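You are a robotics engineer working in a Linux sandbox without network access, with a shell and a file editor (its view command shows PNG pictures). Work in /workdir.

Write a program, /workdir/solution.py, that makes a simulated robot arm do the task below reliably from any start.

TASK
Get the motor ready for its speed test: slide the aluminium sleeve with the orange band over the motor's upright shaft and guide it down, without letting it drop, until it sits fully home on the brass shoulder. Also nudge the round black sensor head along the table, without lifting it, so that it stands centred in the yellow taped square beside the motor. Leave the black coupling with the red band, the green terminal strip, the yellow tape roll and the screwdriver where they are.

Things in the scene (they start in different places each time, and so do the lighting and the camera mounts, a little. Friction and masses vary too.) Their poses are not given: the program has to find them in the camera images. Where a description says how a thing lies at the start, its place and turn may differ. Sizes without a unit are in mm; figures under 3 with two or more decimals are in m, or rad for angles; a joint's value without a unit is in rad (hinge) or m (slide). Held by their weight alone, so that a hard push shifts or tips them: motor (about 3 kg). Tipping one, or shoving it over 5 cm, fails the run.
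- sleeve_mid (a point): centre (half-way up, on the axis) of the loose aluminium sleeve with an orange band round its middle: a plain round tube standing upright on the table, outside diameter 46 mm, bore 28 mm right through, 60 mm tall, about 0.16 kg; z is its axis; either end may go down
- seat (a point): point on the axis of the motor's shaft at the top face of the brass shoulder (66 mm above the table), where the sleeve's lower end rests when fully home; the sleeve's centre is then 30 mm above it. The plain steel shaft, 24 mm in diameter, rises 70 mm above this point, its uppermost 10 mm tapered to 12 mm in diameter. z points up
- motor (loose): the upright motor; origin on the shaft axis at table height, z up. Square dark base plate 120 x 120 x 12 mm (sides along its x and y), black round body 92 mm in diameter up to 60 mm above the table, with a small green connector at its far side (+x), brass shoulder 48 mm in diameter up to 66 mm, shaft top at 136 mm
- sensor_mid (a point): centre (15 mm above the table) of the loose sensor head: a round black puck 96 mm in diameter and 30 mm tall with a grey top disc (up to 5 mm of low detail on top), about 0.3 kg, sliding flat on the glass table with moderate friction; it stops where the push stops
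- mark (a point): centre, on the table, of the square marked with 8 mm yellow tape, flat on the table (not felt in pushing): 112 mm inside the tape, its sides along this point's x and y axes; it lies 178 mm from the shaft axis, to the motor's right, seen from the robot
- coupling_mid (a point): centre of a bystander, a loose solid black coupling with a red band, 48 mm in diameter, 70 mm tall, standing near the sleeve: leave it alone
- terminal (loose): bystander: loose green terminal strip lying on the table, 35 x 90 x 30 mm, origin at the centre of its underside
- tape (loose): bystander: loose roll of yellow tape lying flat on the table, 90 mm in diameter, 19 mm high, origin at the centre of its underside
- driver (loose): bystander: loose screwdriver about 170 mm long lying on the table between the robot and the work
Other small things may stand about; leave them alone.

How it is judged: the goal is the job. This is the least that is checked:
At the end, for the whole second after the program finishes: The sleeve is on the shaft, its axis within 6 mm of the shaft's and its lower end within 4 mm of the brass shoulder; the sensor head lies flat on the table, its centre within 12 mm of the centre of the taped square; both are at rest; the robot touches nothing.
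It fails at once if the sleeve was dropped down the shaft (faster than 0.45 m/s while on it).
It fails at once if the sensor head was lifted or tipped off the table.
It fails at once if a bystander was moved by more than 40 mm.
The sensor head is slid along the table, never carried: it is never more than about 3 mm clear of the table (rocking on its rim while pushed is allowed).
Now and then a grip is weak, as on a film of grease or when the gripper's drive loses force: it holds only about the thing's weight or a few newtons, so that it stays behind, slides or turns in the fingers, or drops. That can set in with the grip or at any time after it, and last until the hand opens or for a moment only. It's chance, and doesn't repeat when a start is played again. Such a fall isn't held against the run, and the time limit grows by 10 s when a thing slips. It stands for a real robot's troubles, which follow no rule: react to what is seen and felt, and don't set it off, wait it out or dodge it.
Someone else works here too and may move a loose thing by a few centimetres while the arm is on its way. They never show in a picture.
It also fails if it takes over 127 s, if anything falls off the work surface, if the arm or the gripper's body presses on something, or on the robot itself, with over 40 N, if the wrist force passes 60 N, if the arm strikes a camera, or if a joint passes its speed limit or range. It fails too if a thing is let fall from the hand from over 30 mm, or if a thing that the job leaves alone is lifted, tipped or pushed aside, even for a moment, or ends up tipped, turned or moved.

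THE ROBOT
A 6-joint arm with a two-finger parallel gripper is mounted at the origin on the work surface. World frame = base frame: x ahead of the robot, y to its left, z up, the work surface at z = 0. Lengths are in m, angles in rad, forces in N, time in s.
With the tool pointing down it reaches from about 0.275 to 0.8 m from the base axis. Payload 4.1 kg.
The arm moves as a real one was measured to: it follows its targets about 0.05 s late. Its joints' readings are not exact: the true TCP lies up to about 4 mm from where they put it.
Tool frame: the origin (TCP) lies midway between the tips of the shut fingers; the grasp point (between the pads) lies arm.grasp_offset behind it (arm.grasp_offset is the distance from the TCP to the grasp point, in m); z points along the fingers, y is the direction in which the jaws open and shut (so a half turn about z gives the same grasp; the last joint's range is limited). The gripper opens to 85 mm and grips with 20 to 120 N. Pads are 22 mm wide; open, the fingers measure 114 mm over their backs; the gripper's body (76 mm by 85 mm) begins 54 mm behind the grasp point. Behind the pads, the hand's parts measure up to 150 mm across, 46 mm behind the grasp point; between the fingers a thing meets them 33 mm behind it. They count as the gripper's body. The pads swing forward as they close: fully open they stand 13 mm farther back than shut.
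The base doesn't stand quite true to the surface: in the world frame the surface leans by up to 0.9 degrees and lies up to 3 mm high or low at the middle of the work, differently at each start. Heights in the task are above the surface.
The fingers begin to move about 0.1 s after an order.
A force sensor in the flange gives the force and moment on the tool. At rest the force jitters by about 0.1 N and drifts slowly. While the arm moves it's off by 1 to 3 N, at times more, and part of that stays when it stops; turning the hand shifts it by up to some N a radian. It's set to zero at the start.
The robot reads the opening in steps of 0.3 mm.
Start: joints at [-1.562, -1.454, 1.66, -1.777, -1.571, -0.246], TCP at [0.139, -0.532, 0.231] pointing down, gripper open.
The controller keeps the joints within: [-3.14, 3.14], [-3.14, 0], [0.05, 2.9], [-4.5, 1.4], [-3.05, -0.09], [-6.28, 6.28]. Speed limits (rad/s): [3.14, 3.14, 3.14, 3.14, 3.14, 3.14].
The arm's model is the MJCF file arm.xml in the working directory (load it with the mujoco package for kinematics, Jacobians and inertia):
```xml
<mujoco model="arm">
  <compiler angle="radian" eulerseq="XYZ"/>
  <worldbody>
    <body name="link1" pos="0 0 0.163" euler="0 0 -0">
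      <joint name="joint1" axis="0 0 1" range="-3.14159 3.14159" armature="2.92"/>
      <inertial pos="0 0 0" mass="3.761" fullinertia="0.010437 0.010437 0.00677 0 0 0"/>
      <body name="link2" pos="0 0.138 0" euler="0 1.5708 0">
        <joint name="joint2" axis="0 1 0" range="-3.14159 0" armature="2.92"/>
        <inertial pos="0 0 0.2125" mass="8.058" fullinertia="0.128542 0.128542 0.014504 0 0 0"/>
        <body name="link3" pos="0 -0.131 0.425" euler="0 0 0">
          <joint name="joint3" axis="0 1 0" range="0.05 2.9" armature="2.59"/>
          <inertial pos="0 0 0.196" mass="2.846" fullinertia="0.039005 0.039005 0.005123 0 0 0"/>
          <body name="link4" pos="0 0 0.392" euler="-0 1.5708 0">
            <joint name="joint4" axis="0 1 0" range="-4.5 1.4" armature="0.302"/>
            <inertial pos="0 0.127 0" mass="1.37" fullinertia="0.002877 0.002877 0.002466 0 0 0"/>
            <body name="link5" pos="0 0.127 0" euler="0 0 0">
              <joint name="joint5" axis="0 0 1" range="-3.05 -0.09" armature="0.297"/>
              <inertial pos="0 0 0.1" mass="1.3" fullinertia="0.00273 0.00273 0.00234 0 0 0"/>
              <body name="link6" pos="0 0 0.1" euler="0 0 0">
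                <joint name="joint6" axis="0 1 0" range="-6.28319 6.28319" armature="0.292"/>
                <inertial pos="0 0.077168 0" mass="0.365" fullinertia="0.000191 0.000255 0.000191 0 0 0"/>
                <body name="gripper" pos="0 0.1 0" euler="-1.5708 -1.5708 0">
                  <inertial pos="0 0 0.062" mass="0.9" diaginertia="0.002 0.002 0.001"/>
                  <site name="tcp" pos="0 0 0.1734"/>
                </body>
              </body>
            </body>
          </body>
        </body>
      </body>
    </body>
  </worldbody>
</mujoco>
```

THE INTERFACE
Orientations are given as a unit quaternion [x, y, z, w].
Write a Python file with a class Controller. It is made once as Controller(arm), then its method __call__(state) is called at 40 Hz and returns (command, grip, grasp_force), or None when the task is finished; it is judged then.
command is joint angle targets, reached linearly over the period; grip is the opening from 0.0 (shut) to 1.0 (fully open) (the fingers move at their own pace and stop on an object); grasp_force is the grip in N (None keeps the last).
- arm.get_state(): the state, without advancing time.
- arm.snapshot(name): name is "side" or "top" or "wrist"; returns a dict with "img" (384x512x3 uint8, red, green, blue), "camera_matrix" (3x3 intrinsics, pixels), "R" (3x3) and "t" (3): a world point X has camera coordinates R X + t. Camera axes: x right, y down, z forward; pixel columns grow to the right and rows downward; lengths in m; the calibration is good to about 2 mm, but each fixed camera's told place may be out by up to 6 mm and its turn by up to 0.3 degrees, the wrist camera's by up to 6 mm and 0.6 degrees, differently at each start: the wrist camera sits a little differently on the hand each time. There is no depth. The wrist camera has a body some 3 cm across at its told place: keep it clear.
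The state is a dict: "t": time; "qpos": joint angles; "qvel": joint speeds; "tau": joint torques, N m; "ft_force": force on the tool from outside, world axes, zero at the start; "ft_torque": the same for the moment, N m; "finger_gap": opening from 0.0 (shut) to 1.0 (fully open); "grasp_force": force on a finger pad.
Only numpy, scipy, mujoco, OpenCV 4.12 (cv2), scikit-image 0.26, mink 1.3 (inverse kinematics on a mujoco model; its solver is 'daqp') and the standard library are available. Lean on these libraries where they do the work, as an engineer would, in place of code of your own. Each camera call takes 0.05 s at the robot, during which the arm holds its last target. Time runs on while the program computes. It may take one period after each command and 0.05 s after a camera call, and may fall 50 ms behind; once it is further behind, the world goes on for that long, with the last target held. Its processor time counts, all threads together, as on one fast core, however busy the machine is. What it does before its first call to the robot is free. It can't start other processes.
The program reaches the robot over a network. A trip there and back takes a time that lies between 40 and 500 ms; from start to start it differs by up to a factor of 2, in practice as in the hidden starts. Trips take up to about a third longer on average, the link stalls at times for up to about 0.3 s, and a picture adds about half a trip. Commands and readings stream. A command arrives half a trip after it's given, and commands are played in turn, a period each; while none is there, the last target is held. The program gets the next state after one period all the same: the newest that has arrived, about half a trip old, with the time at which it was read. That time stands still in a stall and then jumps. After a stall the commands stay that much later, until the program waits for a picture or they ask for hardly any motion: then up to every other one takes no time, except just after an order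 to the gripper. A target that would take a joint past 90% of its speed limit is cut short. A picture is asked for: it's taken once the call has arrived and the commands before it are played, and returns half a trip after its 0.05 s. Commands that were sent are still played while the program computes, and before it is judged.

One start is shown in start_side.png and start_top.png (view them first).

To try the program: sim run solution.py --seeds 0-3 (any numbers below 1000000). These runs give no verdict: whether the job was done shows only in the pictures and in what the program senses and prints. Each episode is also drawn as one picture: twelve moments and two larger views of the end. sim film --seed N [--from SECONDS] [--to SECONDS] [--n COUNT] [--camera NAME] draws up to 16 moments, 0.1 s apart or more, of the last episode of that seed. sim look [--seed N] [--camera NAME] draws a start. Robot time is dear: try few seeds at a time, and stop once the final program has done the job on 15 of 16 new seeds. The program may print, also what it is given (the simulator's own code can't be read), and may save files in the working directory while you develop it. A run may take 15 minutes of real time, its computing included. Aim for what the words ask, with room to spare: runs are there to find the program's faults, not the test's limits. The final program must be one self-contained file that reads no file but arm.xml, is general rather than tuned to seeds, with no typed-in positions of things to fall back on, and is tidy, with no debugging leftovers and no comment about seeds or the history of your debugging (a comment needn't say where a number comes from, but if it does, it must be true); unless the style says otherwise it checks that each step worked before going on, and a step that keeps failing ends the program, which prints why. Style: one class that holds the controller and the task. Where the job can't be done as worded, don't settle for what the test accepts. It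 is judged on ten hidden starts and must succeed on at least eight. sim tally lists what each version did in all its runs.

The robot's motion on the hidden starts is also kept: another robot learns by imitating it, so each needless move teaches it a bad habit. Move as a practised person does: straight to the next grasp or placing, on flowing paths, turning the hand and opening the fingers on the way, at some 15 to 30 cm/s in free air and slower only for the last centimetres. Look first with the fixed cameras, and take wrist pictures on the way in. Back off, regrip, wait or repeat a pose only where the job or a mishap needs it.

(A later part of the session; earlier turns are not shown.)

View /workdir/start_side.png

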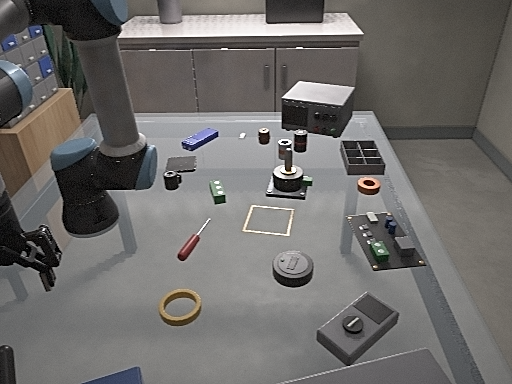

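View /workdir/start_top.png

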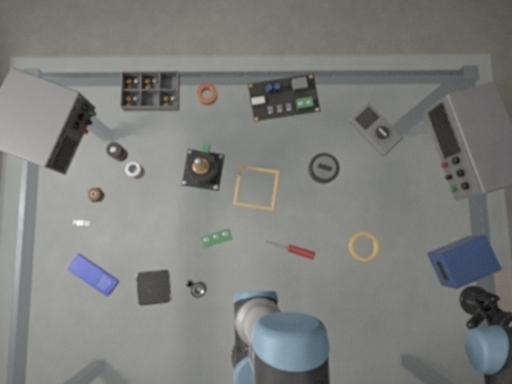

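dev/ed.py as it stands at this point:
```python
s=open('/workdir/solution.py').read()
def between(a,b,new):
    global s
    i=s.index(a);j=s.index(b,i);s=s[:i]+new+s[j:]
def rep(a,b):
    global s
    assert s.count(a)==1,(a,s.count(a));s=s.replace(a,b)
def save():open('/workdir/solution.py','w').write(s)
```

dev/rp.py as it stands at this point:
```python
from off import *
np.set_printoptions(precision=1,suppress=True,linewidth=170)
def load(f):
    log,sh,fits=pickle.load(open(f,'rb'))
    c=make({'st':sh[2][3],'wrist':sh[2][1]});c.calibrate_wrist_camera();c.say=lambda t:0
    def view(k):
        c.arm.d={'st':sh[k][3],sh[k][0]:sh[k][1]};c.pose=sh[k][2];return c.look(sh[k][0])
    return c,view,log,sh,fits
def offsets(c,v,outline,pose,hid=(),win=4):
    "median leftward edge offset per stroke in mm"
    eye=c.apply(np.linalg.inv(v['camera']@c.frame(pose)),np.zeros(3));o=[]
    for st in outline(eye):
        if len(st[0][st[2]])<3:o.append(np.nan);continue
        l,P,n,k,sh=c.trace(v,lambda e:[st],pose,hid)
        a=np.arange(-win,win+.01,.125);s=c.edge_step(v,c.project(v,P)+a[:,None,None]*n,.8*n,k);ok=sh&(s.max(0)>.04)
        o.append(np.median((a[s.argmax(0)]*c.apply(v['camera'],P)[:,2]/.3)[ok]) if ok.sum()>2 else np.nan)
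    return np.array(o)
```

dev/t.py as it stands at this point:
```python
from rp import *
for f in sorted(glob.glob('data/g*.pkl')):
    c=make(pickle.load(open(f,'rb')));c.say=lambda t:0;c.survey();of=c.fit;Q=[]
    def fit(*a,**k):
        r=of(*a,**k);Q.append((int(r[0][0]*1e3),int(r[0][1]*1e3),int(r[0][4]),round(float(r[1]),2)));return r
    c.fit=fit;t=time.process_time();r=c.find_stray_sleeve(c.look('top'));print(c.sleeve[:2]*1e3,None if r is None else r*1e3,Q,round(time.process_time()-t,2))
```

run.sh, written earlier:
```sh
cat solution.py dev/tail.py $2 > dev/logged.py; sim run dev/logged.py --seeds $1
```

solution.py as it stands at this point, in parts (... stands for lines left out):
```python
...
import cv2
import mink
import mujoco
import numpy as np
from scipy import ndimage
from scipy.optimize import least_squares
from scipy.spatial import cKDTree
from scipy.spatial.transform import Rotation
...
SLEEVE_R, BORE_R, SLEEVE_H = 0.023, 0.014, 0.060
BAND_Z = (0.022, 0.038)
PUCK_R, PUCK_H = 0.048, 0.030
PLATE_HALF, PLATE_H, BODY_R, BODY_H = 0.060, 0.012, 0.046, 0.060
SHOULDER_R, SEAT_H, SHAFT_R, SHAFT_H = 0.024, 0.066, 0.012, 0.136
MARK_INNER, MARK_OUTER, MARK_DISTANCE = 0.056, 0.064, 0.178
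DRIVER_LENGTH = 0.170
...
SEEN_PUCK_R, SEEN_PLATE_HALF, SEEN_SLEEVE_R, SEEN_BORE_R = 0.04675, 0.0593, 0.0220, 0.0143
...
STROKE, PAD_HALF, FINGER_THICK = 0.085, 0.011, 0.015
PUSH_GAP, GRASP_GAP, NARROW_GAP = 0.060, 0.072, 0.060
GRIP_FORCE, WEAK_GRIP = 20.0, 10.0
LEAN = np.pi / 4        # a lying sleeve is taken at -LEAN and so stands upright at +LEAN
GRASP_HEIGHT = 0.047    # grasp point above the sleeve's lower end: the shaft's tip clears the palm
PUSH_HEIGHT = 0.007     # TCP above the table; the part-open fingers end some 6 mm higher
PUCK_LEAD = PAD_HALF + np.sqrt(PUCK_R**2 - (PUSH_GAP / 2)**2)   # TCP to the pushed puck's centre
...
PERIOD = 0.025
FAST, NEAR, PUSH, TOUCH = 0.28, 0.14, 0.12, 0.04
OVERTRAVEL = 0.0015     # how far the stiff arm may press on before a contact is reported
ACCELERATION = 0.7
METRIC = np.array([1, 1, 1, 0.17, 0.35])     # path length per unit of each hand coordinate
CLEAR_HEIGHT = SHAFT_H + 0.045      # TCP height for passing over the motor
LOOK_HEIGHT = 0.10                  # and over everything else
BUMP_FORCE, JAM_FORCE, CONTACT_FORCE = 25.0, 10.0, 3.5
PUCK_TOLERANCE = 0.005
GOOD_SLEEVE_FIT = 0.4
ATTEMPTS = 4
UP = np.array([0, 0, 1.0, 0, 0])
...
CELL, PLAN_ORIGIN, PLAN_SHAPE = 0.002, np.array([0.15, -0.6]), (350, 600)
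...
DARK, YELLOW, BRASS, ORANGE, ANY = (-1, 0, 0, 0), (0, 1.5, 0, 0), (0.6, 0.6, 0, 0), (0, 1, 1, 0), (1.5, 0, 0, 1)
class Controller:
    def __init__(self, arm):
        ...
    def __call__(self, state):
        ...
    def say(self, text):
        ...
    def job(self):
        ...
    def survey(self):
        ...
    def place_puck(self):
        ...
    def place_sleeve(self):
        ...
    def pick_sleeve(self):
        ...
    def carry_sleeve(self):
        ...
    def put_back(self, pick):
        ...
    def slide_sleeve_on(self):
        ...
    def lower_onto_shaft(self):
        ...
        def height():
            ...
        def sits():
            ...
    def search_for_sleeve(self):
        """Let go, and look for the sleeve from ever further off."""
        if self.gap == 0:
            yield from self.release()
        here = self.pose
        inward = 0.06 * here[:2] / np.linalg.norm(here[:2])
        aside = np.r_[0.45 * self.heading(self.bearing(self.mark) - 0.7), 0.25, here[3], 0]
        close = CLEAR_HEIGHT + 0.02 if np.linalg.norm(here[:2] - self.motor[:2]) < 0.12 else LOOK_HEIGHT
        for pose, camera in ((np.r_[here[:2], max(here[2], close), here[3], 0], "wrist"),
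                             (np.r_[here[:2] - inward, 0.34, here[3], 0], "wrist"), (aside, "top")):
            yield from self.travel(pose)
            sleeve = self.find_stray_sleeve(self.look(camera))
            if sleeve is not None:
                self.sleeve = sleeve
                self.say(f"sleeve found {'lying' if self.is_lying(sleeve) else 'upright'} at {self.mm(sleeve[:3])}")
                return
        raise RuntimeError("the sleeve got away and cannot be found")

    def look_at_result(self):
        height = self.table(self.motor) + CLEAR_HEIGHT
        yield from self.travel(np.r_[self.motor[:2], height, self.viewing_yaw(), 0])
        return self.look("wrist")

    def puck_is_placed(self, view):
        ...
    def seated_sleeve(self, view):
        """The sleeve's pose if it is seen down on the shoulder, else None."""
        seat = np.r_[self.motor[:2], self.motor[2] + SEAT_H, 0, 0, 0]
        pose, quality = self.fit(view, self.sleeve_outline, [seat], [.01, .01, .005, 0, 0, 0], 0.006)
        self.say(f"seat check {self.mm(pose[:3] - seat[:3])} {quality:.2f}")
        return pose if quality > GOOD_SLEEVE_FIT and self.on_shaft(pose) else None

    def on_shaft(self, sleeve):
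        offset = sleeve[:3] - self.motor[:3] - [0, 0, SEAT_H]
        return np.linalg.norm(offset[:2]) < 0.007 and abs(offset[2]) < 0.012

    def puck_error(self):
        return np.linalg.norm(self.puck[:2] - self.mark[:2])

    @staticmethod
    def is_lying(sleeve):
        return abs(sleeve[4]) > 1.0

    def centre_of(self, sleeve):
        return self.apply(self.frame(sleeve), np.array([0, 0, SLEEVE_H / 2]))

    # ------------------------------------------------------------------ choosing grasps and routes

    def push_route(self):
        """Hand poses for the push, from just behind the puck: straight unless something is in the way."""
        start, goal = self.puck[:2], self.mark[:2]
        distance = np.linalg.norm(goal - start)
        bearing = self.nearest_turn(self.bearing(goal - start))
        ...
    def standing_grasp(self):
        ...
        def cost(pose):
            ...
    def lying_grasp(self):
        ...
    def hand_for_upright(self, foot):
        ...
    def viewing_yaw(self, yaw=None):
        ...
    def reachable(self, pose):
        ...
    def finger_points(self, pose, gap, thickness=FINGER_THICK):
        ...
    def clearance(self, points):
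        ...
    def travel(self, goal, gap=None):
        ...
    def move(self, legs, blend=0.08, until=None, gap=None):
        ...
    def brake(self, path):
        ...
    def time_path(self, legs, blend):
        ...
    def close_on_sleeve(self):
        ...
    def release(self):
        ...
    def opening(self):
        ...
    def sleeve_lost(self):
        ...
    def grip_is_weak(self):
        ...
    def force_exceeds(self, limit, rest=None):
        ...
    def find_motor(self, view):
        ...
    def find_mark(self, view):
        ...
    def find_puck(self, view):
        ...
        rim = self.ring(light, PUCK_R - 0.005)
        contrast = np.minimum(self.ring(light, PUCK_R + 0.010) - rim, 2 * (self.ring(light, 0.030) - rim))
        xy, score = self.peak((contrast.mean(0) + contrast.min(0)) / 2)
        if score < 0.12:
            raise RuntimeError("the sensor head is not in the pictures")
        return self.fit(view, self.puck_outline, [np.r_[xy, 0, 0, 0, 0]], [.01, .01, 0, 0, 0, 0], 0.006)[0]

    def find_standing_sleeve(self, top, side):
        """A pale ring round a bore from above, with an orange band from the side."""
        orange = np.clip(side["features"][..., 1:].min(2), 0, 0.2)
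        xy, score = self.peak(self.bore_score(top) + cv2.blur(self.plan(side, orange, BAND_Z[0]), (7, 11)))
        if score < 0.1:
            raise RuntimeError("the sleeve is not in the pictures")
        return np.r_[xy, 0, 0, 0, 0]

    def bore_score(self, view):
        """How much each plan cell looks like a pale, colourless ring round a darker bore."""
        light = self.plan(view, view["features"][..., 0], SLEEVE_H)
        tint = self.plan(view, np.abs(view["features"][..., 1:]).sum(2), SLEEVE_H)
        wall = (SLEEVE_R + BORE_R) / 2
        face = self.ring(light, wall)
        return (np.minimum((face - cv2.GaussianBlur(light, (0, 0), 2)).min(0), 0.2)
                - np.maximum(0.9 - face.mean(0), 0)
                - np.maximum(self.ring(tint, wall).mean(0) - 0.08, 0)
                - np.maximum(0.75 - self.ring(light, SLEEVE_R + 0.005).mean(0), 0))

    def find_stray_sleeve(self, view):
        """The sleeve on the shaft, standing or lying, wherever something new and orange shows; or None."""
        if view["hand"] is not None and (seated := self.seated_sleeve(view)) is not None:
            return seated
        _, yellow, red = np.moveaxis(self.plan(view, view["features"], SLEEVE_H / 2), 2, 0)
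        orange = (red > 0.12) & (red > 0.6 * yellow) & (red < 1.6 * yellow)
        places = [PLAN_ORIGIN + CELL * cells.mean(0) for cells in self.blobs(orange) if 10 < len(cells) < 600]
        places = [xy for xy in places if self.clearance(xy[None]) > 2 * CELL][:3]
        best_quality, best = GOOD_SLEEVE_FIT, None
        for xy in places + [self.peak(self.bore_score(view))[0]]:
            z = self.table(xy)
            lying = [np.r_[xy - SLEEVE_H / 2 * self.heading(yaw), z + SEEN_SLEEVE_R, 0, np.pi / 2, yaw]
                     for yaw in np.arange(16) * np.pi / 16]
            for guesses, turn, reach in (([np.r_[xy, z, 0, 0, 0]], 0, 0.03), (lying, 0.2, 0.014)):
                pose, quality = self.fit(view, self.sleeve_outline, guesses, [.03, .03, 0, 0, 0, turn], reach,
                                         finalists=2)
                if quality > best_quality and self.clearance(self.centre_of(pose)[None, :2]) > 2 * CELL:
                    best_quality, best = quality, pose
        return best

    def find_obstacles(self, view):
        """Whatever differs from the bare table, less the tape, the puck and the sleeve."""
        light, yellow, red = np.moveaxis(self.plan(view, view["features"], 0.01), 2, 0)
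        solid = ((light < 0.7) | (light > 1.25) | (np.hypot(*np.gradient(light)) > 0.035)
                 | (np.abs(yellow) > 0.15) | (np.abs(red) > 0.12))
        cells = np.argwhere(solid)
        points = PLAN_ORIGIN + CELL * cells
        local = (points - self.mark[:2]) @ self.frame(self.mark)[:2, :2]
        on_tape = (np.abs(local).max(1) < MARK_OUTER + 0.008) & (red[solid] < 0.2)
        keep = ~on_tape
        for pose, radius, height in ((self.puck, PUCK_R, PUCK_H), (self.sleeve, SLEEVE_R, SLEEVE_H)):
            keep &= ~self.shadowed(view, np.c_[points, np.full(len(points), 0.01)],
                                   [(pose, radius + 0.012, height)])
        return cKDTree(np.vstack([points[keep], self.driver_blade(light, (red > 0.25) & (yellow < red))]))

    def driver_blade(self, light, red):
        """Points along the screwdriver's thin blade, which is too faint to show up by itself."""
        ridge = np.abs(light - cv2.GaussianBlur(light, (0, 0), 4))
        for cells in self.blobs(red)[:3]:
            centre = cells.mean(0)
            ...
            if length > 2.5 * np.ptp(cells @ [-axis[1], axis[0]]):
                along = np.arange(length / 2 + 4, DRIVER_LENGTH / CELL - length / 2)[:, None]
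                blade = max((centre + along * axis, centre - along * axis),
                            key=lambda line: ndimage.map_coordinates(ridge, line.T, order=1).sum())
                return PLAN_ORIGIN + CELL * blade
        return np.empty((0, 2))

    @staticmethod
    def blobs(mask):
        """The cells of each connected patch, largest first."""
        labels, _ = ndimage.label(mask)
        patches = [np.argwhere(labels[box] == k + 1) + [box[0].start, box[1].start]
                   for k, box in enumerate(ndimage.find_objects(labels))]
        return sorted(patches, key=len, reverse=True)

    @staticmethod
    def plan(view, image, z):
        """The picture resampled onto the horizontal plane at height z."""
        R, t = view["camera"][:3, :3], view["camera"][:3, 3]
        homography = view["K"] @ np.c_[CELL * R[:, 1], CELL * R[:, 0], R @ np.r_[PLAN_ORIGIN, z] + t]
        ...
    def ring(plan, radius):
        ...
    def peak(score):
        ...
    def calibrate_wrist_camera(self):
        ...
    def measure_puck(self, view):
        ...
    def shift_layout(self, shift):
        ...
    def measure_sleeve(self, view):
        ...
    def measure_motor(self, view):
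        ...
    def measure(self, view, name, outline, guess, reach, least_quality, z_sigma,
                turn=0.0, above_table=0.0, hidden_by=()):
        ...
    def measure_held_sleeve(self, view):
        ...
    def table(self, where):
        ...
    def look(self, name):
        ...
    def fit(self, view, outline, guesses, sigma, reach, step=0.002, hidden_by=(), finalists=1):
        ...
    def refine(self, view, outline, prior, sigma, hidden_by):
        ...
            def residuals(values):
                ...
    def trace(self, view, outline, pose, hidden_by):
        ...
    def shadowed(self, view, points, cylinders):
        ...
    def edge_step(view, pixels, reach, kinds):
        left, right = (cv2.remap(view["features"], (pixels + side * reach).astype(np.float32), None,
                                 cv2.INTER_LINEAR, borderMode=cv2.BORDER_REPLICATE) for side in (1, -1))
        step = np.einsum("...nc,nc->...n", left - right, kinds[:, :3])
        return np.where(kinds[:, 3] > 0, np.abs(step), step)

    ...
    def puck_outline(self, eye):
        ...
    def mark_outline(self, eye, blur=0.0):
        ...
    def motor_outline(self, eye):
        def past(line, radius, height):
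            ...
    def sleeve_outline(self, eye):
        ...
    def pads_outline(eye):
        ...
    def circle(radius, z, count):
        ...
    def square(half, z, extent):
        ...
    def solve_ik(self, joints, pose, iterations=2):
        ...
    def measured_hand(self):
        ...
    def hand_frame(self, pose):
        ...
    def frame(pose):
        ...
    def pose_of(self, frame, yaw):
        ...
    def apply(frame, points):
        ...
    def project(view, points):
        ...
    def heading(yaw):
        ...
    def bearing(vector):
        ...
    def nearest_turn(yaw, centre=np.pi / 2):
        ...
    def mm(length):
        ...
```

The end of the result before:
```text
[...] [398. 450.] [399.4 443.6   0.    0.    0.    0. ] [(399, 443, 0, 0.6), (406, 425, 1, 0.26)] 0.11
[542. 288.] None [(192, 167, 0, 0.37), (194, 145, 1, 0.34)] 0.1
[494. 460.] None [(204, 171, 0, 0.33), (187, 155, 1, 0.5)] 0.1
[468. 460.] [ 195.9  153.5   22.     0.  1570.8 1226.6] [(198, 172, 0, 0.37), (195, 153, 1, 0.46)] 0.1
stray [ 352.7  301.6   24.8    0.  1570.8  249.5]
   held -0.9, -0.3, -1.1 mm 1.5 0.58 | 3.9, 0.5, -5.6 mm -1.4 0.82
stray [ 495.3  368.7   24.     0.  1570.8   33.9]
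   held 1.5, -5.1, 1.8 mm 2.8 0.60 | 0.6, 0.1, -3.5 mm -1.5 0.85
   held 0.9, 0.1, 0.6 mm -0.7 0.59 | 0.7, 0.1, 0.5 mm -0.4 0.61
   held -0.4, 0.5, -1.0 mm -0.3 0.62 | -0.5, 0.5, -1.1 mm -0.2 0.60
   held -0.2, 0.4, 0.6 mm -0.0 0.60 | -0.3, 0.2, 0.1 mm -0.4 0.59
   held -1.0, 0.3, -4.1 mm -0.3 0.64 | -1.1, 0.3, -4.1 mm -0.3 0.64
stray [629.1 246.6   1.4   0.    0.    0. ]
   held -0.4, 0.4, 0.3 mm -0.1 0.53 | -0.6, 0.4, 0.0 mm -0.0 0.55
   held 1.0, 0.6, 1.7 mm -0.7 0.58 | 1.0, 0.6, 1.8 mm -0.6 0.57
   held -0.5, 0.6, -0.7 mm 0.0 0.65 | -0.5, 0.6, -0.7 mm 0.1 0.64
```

```bash
cd /workdir/dev; python - <<'E'
from ed import *
between("        here = self.pose\n","    def look_at_result(",'''        here = self.pose
        close = CLEAR_HEIGHT + 0.02 if np.linalg.norm(here[:2] - self.motor[:2]) < 0.12 else LOOK_HEIGHT
        viewpoints = [np.r_[here[:2], max(here[2], close), here[3], 0]]
        for swing, radius in ((0, np.linalg.norm(here[:2]) - 0.04), (0, 0.35), (0.5, 0.55), (-0.6, 0.55)):
            viewpoints.append(np.r_[radius * self.heading(self.bearing(here) + swing), 0.32, here[3] + swing, 0])
        for pose in viewpoints:
            yield from self.travel(pose)
            sleeve = self.find_stray_sleeve(self.look("wrist"))
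            if sleeve is not None:
                self.sleeve = sleeve
                self.say(f"sleeve found {'lying' if self.is_lying(sleeve) else 'upright'} at {self.mm(sleeve[:3])}")
                return
        raise RuntimeError("the sleeve got away and cannot be found")

''')
between("    def find_stray_sleeve(","    def find_obstacles(",'''    def find_stray_sleeve(self, view):
        """The sleeve on the shaft, standing or lying, wherever something orange shows; or None."""
        seated = self.seated_sleeve(view)
        if seated is not None:
            return seated
        orange = self.is_orange(self.plan(view, view["features"], SLEEVE_H / 2))
        places = [PLAN_ORIGIN + CELL * cells.mean(0) for cells in self.blobs(orange) if 8 < len(cells) < 600]
        places.sort(key=lambda xy: self.clearance(xy[None]) < 2 * CELL)     # new things first
        best_quality, best = GOOD_SLEEVE_FIT, None
        for xy in places[:3]:
            z = self.table(xy)
            lying = [np.r_[xy - SLEEVE_H / 2 * self.heading(yaw), z + SEEN_SLEEVE_R, 0, np.pi / 2, yaw]
                     for yaw in np.arange(16) * np.pi / 16]
            for guesses, turn, reach in (([np.r_[xy, z, 0, 0, 0]], 0, 0.034), (lying, 0.2, 0.016)):
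                pose, quality = self.fit(view, self.sleeve_outline, guesses, [.03, .03, 0, 0, 0, turn], reach,
                                         finalists=2)
                if quality > best_quality and self.shows_band(view, pose):
                    best_quality, best = quality, pose
        return best

    def shows_band(self, view, pose):
        """Whether a sleeve at this pose would be orange round its middle and not near its ends."""
        frame = self.frame(pose)
        eye = self.apply(np.linalg.inv(view["camera"] @ frame), np.zeros(3))
        around = SLEEVE_R * self.heading(self.bearing(eye) + np.linspace(-0.6, 0.6, 9))
        points = np.array([np.c_[around, np.full(9, z * SLEEVE_H)] for z in (0.5, 0.1, 0.9)])
        middle, *ends = self.is_orange(self.sample(view, self.project(view, self.apply(frame, points)))).mean(1)
        return middle > 0.5 and max(ends) < 0.4

    @staticmethod
    def is_orange(features):
        yellow, red = features[..., 1], features[..., 2]
        return (red > 0.1) & (red > 0.6 * yellow) & (red < 1.8 * yellow)

''')
between("    @staticmethod\n    def edge_step(","        step = np.einsum",'''    @staticmethod
    def sample(view, pixels):
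        return cv2.remap(view["features"], pixels.astype(np.float32), None, cv2.INTER_LINEAR,
                         borderMode=cv2.BORDER_REPLICATE)

    def edge_step(self, view, pixels, reach, kinds):
        left, right = self.sample(view, pixels + reach), self.sample(view, pixels - reach)
''')
between("    def find_standing_sleeve(","    def find_stray_sleeve(",'''    def find_standing_sleeve(self, top, side):
        """A pale, colourless ring round a darker bore from above, with an orange band from the side."""
        light = self.plan(top, top["features"][..., 0], SLEEVE_H)
        tint = self.plan(top, np.abs(top["features"][..., 1:]).sum(2), SLEEVE_H)
        wall = (SLEEVE_R + BORE_R) / 2
        face = self.ring(light, wall)
        bore = (np.minimum((face - cv2.GaussianBlur(light, (0, 0), 2)).min(0), 0.2)
                - np.maximum(0.9 - face.mean(0), 0)
                - np.maximum(self.ring(tint, wall).mean(0) - 0.08, 0)
                - np.maximum(0.75 - self.ring(light, SLEEVE_R + 0.005).mean(0), 0))
        orange = np.clip(side["features"][..., 1:].min(2), 0, 0.2)
        xy, score = self.peak(bore + cv2.blur(self.plan(side, orange, BAND_Z[0]), (7, 11)))
        if score < 0.1:
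            raise RuntimeError("the sleeve is not in the pictures")
        return np.r_[xy, 0, 0, 0, 0]

''')
rep('''        self.say(f"seat check {self.mm(pose[:3] - seat[:3])} {quality:.2f}")
''','''        self.say(f"   seat check {self.mm(pose[:3] - seat[:3])} {quality:.2f}")
''')
save()
E
cd ..; cat > dev/t.py <<'E'
from rp import *
for f in sorted(glob.glob('data/r*.pkl')):
    c,view,log,sh,fits=load(f)
    c.arm.d={'st':sh[2][3],'wrist':sh[2][1],'top':sh[0][1],'side':sh[1][1]};c.mount_error=np.eye(4);c.survey();c.measure_puck(view(3));o=[]
    for k in range(3,len(sh)):
        v=view(k)
        if c.state['grasp_force']>1:o.append('held');continue
        r=c.find_stray_sleeve(v);o.append(None if r is None else tuple(int(x) for x in r[[0,1,2,4]]*1e3))
    print(o)
E
python dev/t.py
cat > dev/drop.py <<'E'
_B2=Controller
class Controller(_B2):
    _t0=None;_done=False
    def __call__(s,st):
        r=super().__call__(st)
        if r is None:return r
        if s._t0 is None and s.gap==0 and s.pose[2]>.06:s._t0=st['t']+[.3,.9,1.3][int(s.puck[0]*1e6)%3]
        if s._t0 and s._t0<st['t']<s._t0+.2:return r[0],.62,r[2]
        return r
E
cat > dev/crook.py <<'E'
_B2=Controller
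class Controller(_B2):
    def close_on_sleeve(s):
        p=s.pose.copy();p[4]=.25;p[2]+=.009;p[:2]-=.0187*.25*s.heading(p[3])
        yield from s.move([(p,TOUCH)])
        ok=yield from super().close_on_sleeve()
        return ok
    def release(s):
        z=s.pose[2];f0=s.state['ft_force'].copy()
        for i in range(100):
            s.pose=s.pose-UP*.00006
            if i%10==0:print(s.mm(s.pose[2]-z),s.mm(s.measured_hand()[2,3]-z),s.state['ft_force'].round(1))
            yield
        yield from super().release()
E
sh dev/run.sh 9 dev/crook.py | grep -vE "puck|mark";sh dev/run.sh 10-12 dev/drop.py | grep -vE "puck|mark"
```

```text
[None, None, (507, 388, 1, 0)]
[None, None, (501, 252, 0, 0), 'held', (592, 103, 67, 0)]
[None, None, (507, 388, 1, 0), 'held', (549, 148, 71, 0)]
[None, None, (353, 380, 0, 0), 'held', (588, 183, 65, 0)]
[None, None, (614, 345, 0, 0), 'held', (570, 73, 66, 0)]
[None, None, None, 'held', (612, 81, 69, 0)]
[None, None, None, 'held', (570, 142, 68, 0)]
[None, None, (628, 247, -1, 0), 'held', (628, 246, -1, 0), (628, 246, -1, 0), 'held', (543, 134, 68, 0)]
[None, None, (483, 376, 0, 0), 'held', (527, 68, 70, 0)]
[None, None, None, 'held', (496, 107, 66, 0)]
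[None, None, None, (351, 301, 21, 1570), (356, 302, 21, 1570), 'held', (529, 69, 76, 0)]
[None, None, None, (495, 368, 23, 1570), (495, 368, 23, 1570), 'held', None]
seed 9: stopped at 29.14 s: the force at the wrist passed 60 N (29.14 s, 0.58 s of it while the program computed)
  peaks (forces smoothed over 0.04 s; joint_speed as a share of its limit): {'wrist_N': 60.05, 'joint_speed': 0.45}; upsets: ['sleeve was moved 22 mm at 13.1 s']
  printed:
      1.9 s  motor 526.5, 242.1 mm, square 520.3, 64.7 mm, sensor head 504.4, -227.0 mm, sleeve 536.0, 388.0 mm
      5.9 s  sensor head -15.9, -291.8 mm from the square's centre as last seen
     10.2 s  sensor head -0.8, 0.5 mm from the square's centre
     14.0 s     sleeve -15.2, -6.4, -0.7 mm z -2.0 mm 0.75
     14.0 s  sleeve at 514.2, 377.8, -1.5 mm
     18.1 s  fingers closed at 44.3 mm with 21 N
     21.2 s     held 3.9, 1.8, 2.6 mm 0.2 0.28 | 12.3, 0.3, -9.0 mm -13.9 0.67
     21.2 s  sleeve's foot at 12.3, -0.3, 37.2 mm in the hand
     21.2 s     motor 3.7, -0.6, -1.5 mm z -2.1 mm 0.61
     21.2 s  motor at 523.6, 237.8, -1.0 mm
     26.8 s  shoulder felt -1.6 mm from the expected height
    -0.1 mm 0.5 mm [-2.  -0.   2.3]
    -0.7 mm 0.4 mm [-4.1 -0.5  9.9]
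    -1.3 mm 0.4 mm [-2.8  0.8  5.4]
    -1.9 mm 0.3 mm [-5.  -0.7 14.3]
    -2.5 mm 0.2 mm [-8.3 -1.9 22.3]
    -3.1 mm 0.1 mm [-12.1  -3.6  31.1]
    -3.7 mm -0.0 mm [-12.2  -3.9  37.3]
    -4.3 mm -0.1 mm [-12.9  -3.4  41.5]
    -4.9 mm -0.4 mm [-13.1  -4.6  48.8]
seed 9 drawn, picture: /workdir/pics/film_28_9.png
1 run
seed 10: ran (47.98 s, 1.07 s of it while the program computed)
  peaks (forces smoothed over 0.04 s; joint_speed as a share of its limit): {'wrist_N': 18.47, 'joint_speed': 0.73}
  printed:
      2.0 s  motor 559.6, 35.9 mm, square 498.5, -130.5 mm, sensor head 476.6, -197.3 mm, sleeve 398.0, 450.0 mm
      5.9 s  sensor head -21.2, -66.3 mm from the square's centre
      8.3 s  sensor head -0.9, 0.2 mm from the square's centre
     13.0 s     sleeve 3.4, -7.1, 2.7 mm z 3.2 mm 0.68
     13.0 s  sleeve at 400.4, 441.2, 2.2 mm
     14.7 s  fingers closed at 46.0 mm with 21 N
     17.0 s  the grip gave way (0.0 N on the pad)
     17.8 s  the sleeve is no longer in the hand
     19.1 s     seat check 5.4, -1.2, 0.3 mm 0.43
     19.1 s  sleeve found upright at 564.3, 32.9, 66.3 mm
     20.3 s  sensor head -1.0, 0.3 mm from the square's centre
     20.3 s     seat check 4.8, -1.4, 0.3 mm 0.39
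     21.5 s     seat check 5.2, -1.9, 2.2 mm 0.36
     23.4 s     seat check 4.4, -3.2, -21.4 mm 0.53
     23.4 s  sleeve found lying at 380.3, 111.7, 23.9 mm
     27.8 s     sleeve 1.4, -0.3, -2.3 mm z 21.6 mm 0.67
     27.8 s  sleeve at 381.1, 111.3, 23.5 mm
     31.4 s  fingers closed at 45.7 mm with 22 N
     37.1 s     held -3.3, -0.8, 0.5 mm 1.6 0.62 | 2.3, 0.3, -4.7 mm -2.3 0.76
     37.1 s  sleeve's foot at 26.5, -0.4, 18.1 mm in the hand
     37.1 s     motor 0.8, -1.8, 2.3 mm z 3.8 mm 0.61
     37.1 s  motor at 560.8, 32.4, 2.2 mm
     38.6 s  stopped 54.5 mm above the seat: force [6.7 3.9 7. ] N, 22 N on the pad
     39.6 s     held 1.0, 0.4, -0.5 mm 0.3 0.76 | 1.0, 0.3, -0.3 mm 0.5 0.79
     39.6 s  sleeve's foot at 26.4, -0.3, 18.5 mm in the hand
     43.5 s  shoulder felt -2.5 mm from the expected height
     46.4 s  sensor head 3.1, 2.3 mm from the square's centre
     46.4 s     seat check -3.6, -1.2, -0.9 mm 0.67
     46.4 s  done: sleeve seated, sensor head centred
    data/r210063829.pkl
seed 11: ran (48.72 s, 1.1 s of it while the program computed)
  peaks (forces smoothed over 0.04 s; joint_speed as a share of its limit): {'wrist_N': 19.31, 'joint_speed': 0.47}
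  printed:
      1.9 s  motor 481.2, 49.8 mm, square 411.2, -113.6 mm, sensor head 466.8, -283.0 mm, sleeve 542.0, 288.0 mm
      6.0 s  sensor head 55.6, -169.4 mm from the square's centre as last seen
      9.3 s  sensor head -2.1, 0.2 mm from the square's centre
     13.5 s     sleeve 1.6, 4.5, -0.0 mm z -2.4 mm 0.65
     13.5 s  sleeve at 548.7, 290.5, -2.4 mm
     15.2 s  fingers closed at 44.9 mm with 21 N
     17.0 s  the grip gave way (6.0 N on the pad)
     17.8 s  the sleeve is no longer in the hand
     19.1 s     seat check 6.3, -2.4, 1.8 mm 0.38
     19.1 s  sleeve found lying at 495.4, 240.8, 19.5 mm
     21.6 s     sleeve 2.7, 4.9, -4.5 mm z 15.2 mm 0.65
     21.6 s  sleeve at 498.6, 244.6, 18.4 mm
     25.2 s  fingers closed at 46.0 mm with 21 N
     25.5 s  the grip gave way (4.3 N on the pad)
     26.2 s     held -2.5, 3.2, -6.5 mm 3.1 0.50 | 0.4, -1.0, -12.7 mm -2.5 0.77
     26.2 s  sleeve's foot at 16.9, 0.2, 23.1 mm in the hand
     29.9 s     seat check -6.0, -6.0, 0.0 mm 0.00
     29.9 s  sleeve found lying at 499.0, 244.5, 18.2 mm
     30.9 s     sleeve -0.6, 1.0, -3.3 mm z 15.1 mm 0.67
     30.9 s  sleeve at 498.7, 244.6, 17.7 mm
     34.5 s  fingers closed at 46.0 mm with 21 N
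     40.5 s     held 0.2, 0.5, -1.6 mm -0.1 0.75 | 0.3, 0.5, -1.5 mm -0.0 0.78
     40.5 s  sleeve's foot at 26.0, -0.0, 13.0 mm in the hand
     40.5 s     motor 3.1, -1.3, 1.8 mm z -1.0 mm 0.59
     40.5 s  motor at 489.5, 47.5, -2.4 mm
     44.2 s  shoulder felt -0.5 mm from the expected height
     47.1 s  sensor head -1.8, 0.1 mm from the square's centre
     47.1 s     seat check 0.5, -1.6, 0.1 mm 0.57
     47.1 s  done: sleeve seated, sensor head centred
    data/r210068998.pkl
seed 12: ran (25.11 s, 0.88 s of it while the program computed)
  peaks (forces smoothed over 0.04 s; joint_speed as a share of its limit): {'wrist_N': 4.07, 'joint_speed': 0.32}
  printed:
      1.8 s  motor 661.3, 110.6 mm, square 603.3, -57.9 mm, sensor head 427.8, -208.4 mm, sleeve 494.0, 460.0 mm
      5.2 s  sensor head -175.5, -150.5 mm from the square's centre as last seen
      9.0 s  sensor head -0.0, -0.1 mm from the square's centre
     13.2 s     sleeve 4.3, 4.6, -3.3 mm z -0.5 mm 0.63
     13.2 s  sleeve at 498.2, 459.5, 0.8 mm
     14.7 s  fingers closed at 45.7 mm with 22 N
     16.7 s  the grip gave way (0.0 N on the pad)
     17.4 s  the sleeve is no longer in the hand
     18.6 s     seat check 2.5, 2.7, -9.7 mm 0.42
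     18.6 s  sleeve found upright at 663.4, 108.3, 56.3 mm
     20.2 s  sensor head 0.3, -0.3 mm from the square's centre
     20.2 s     seat check 3.4, -1.0, -0.6 mm 0.33
     21.4 s     seat check 3.5, -1.0, 3.9 mm 0.35
     23.4 s     seat check 3.0, -2.4, -18.6 mm 0.56
     23.4 s  sleeve found lying at 600.4, 325.6, 23.9 mm
     23.4 s  giving up: the sleeve lies where the fingers cannot get round it
    data/r209786025.pkl
seed 10 drawn, picture: /workdir/pics/film_31_10.png
seed 11 drawn, picture: /workdir/pics/film_31_11.png
seed 12 drawn, picture: /workdir/pics/film_31_12.png
3 run
```

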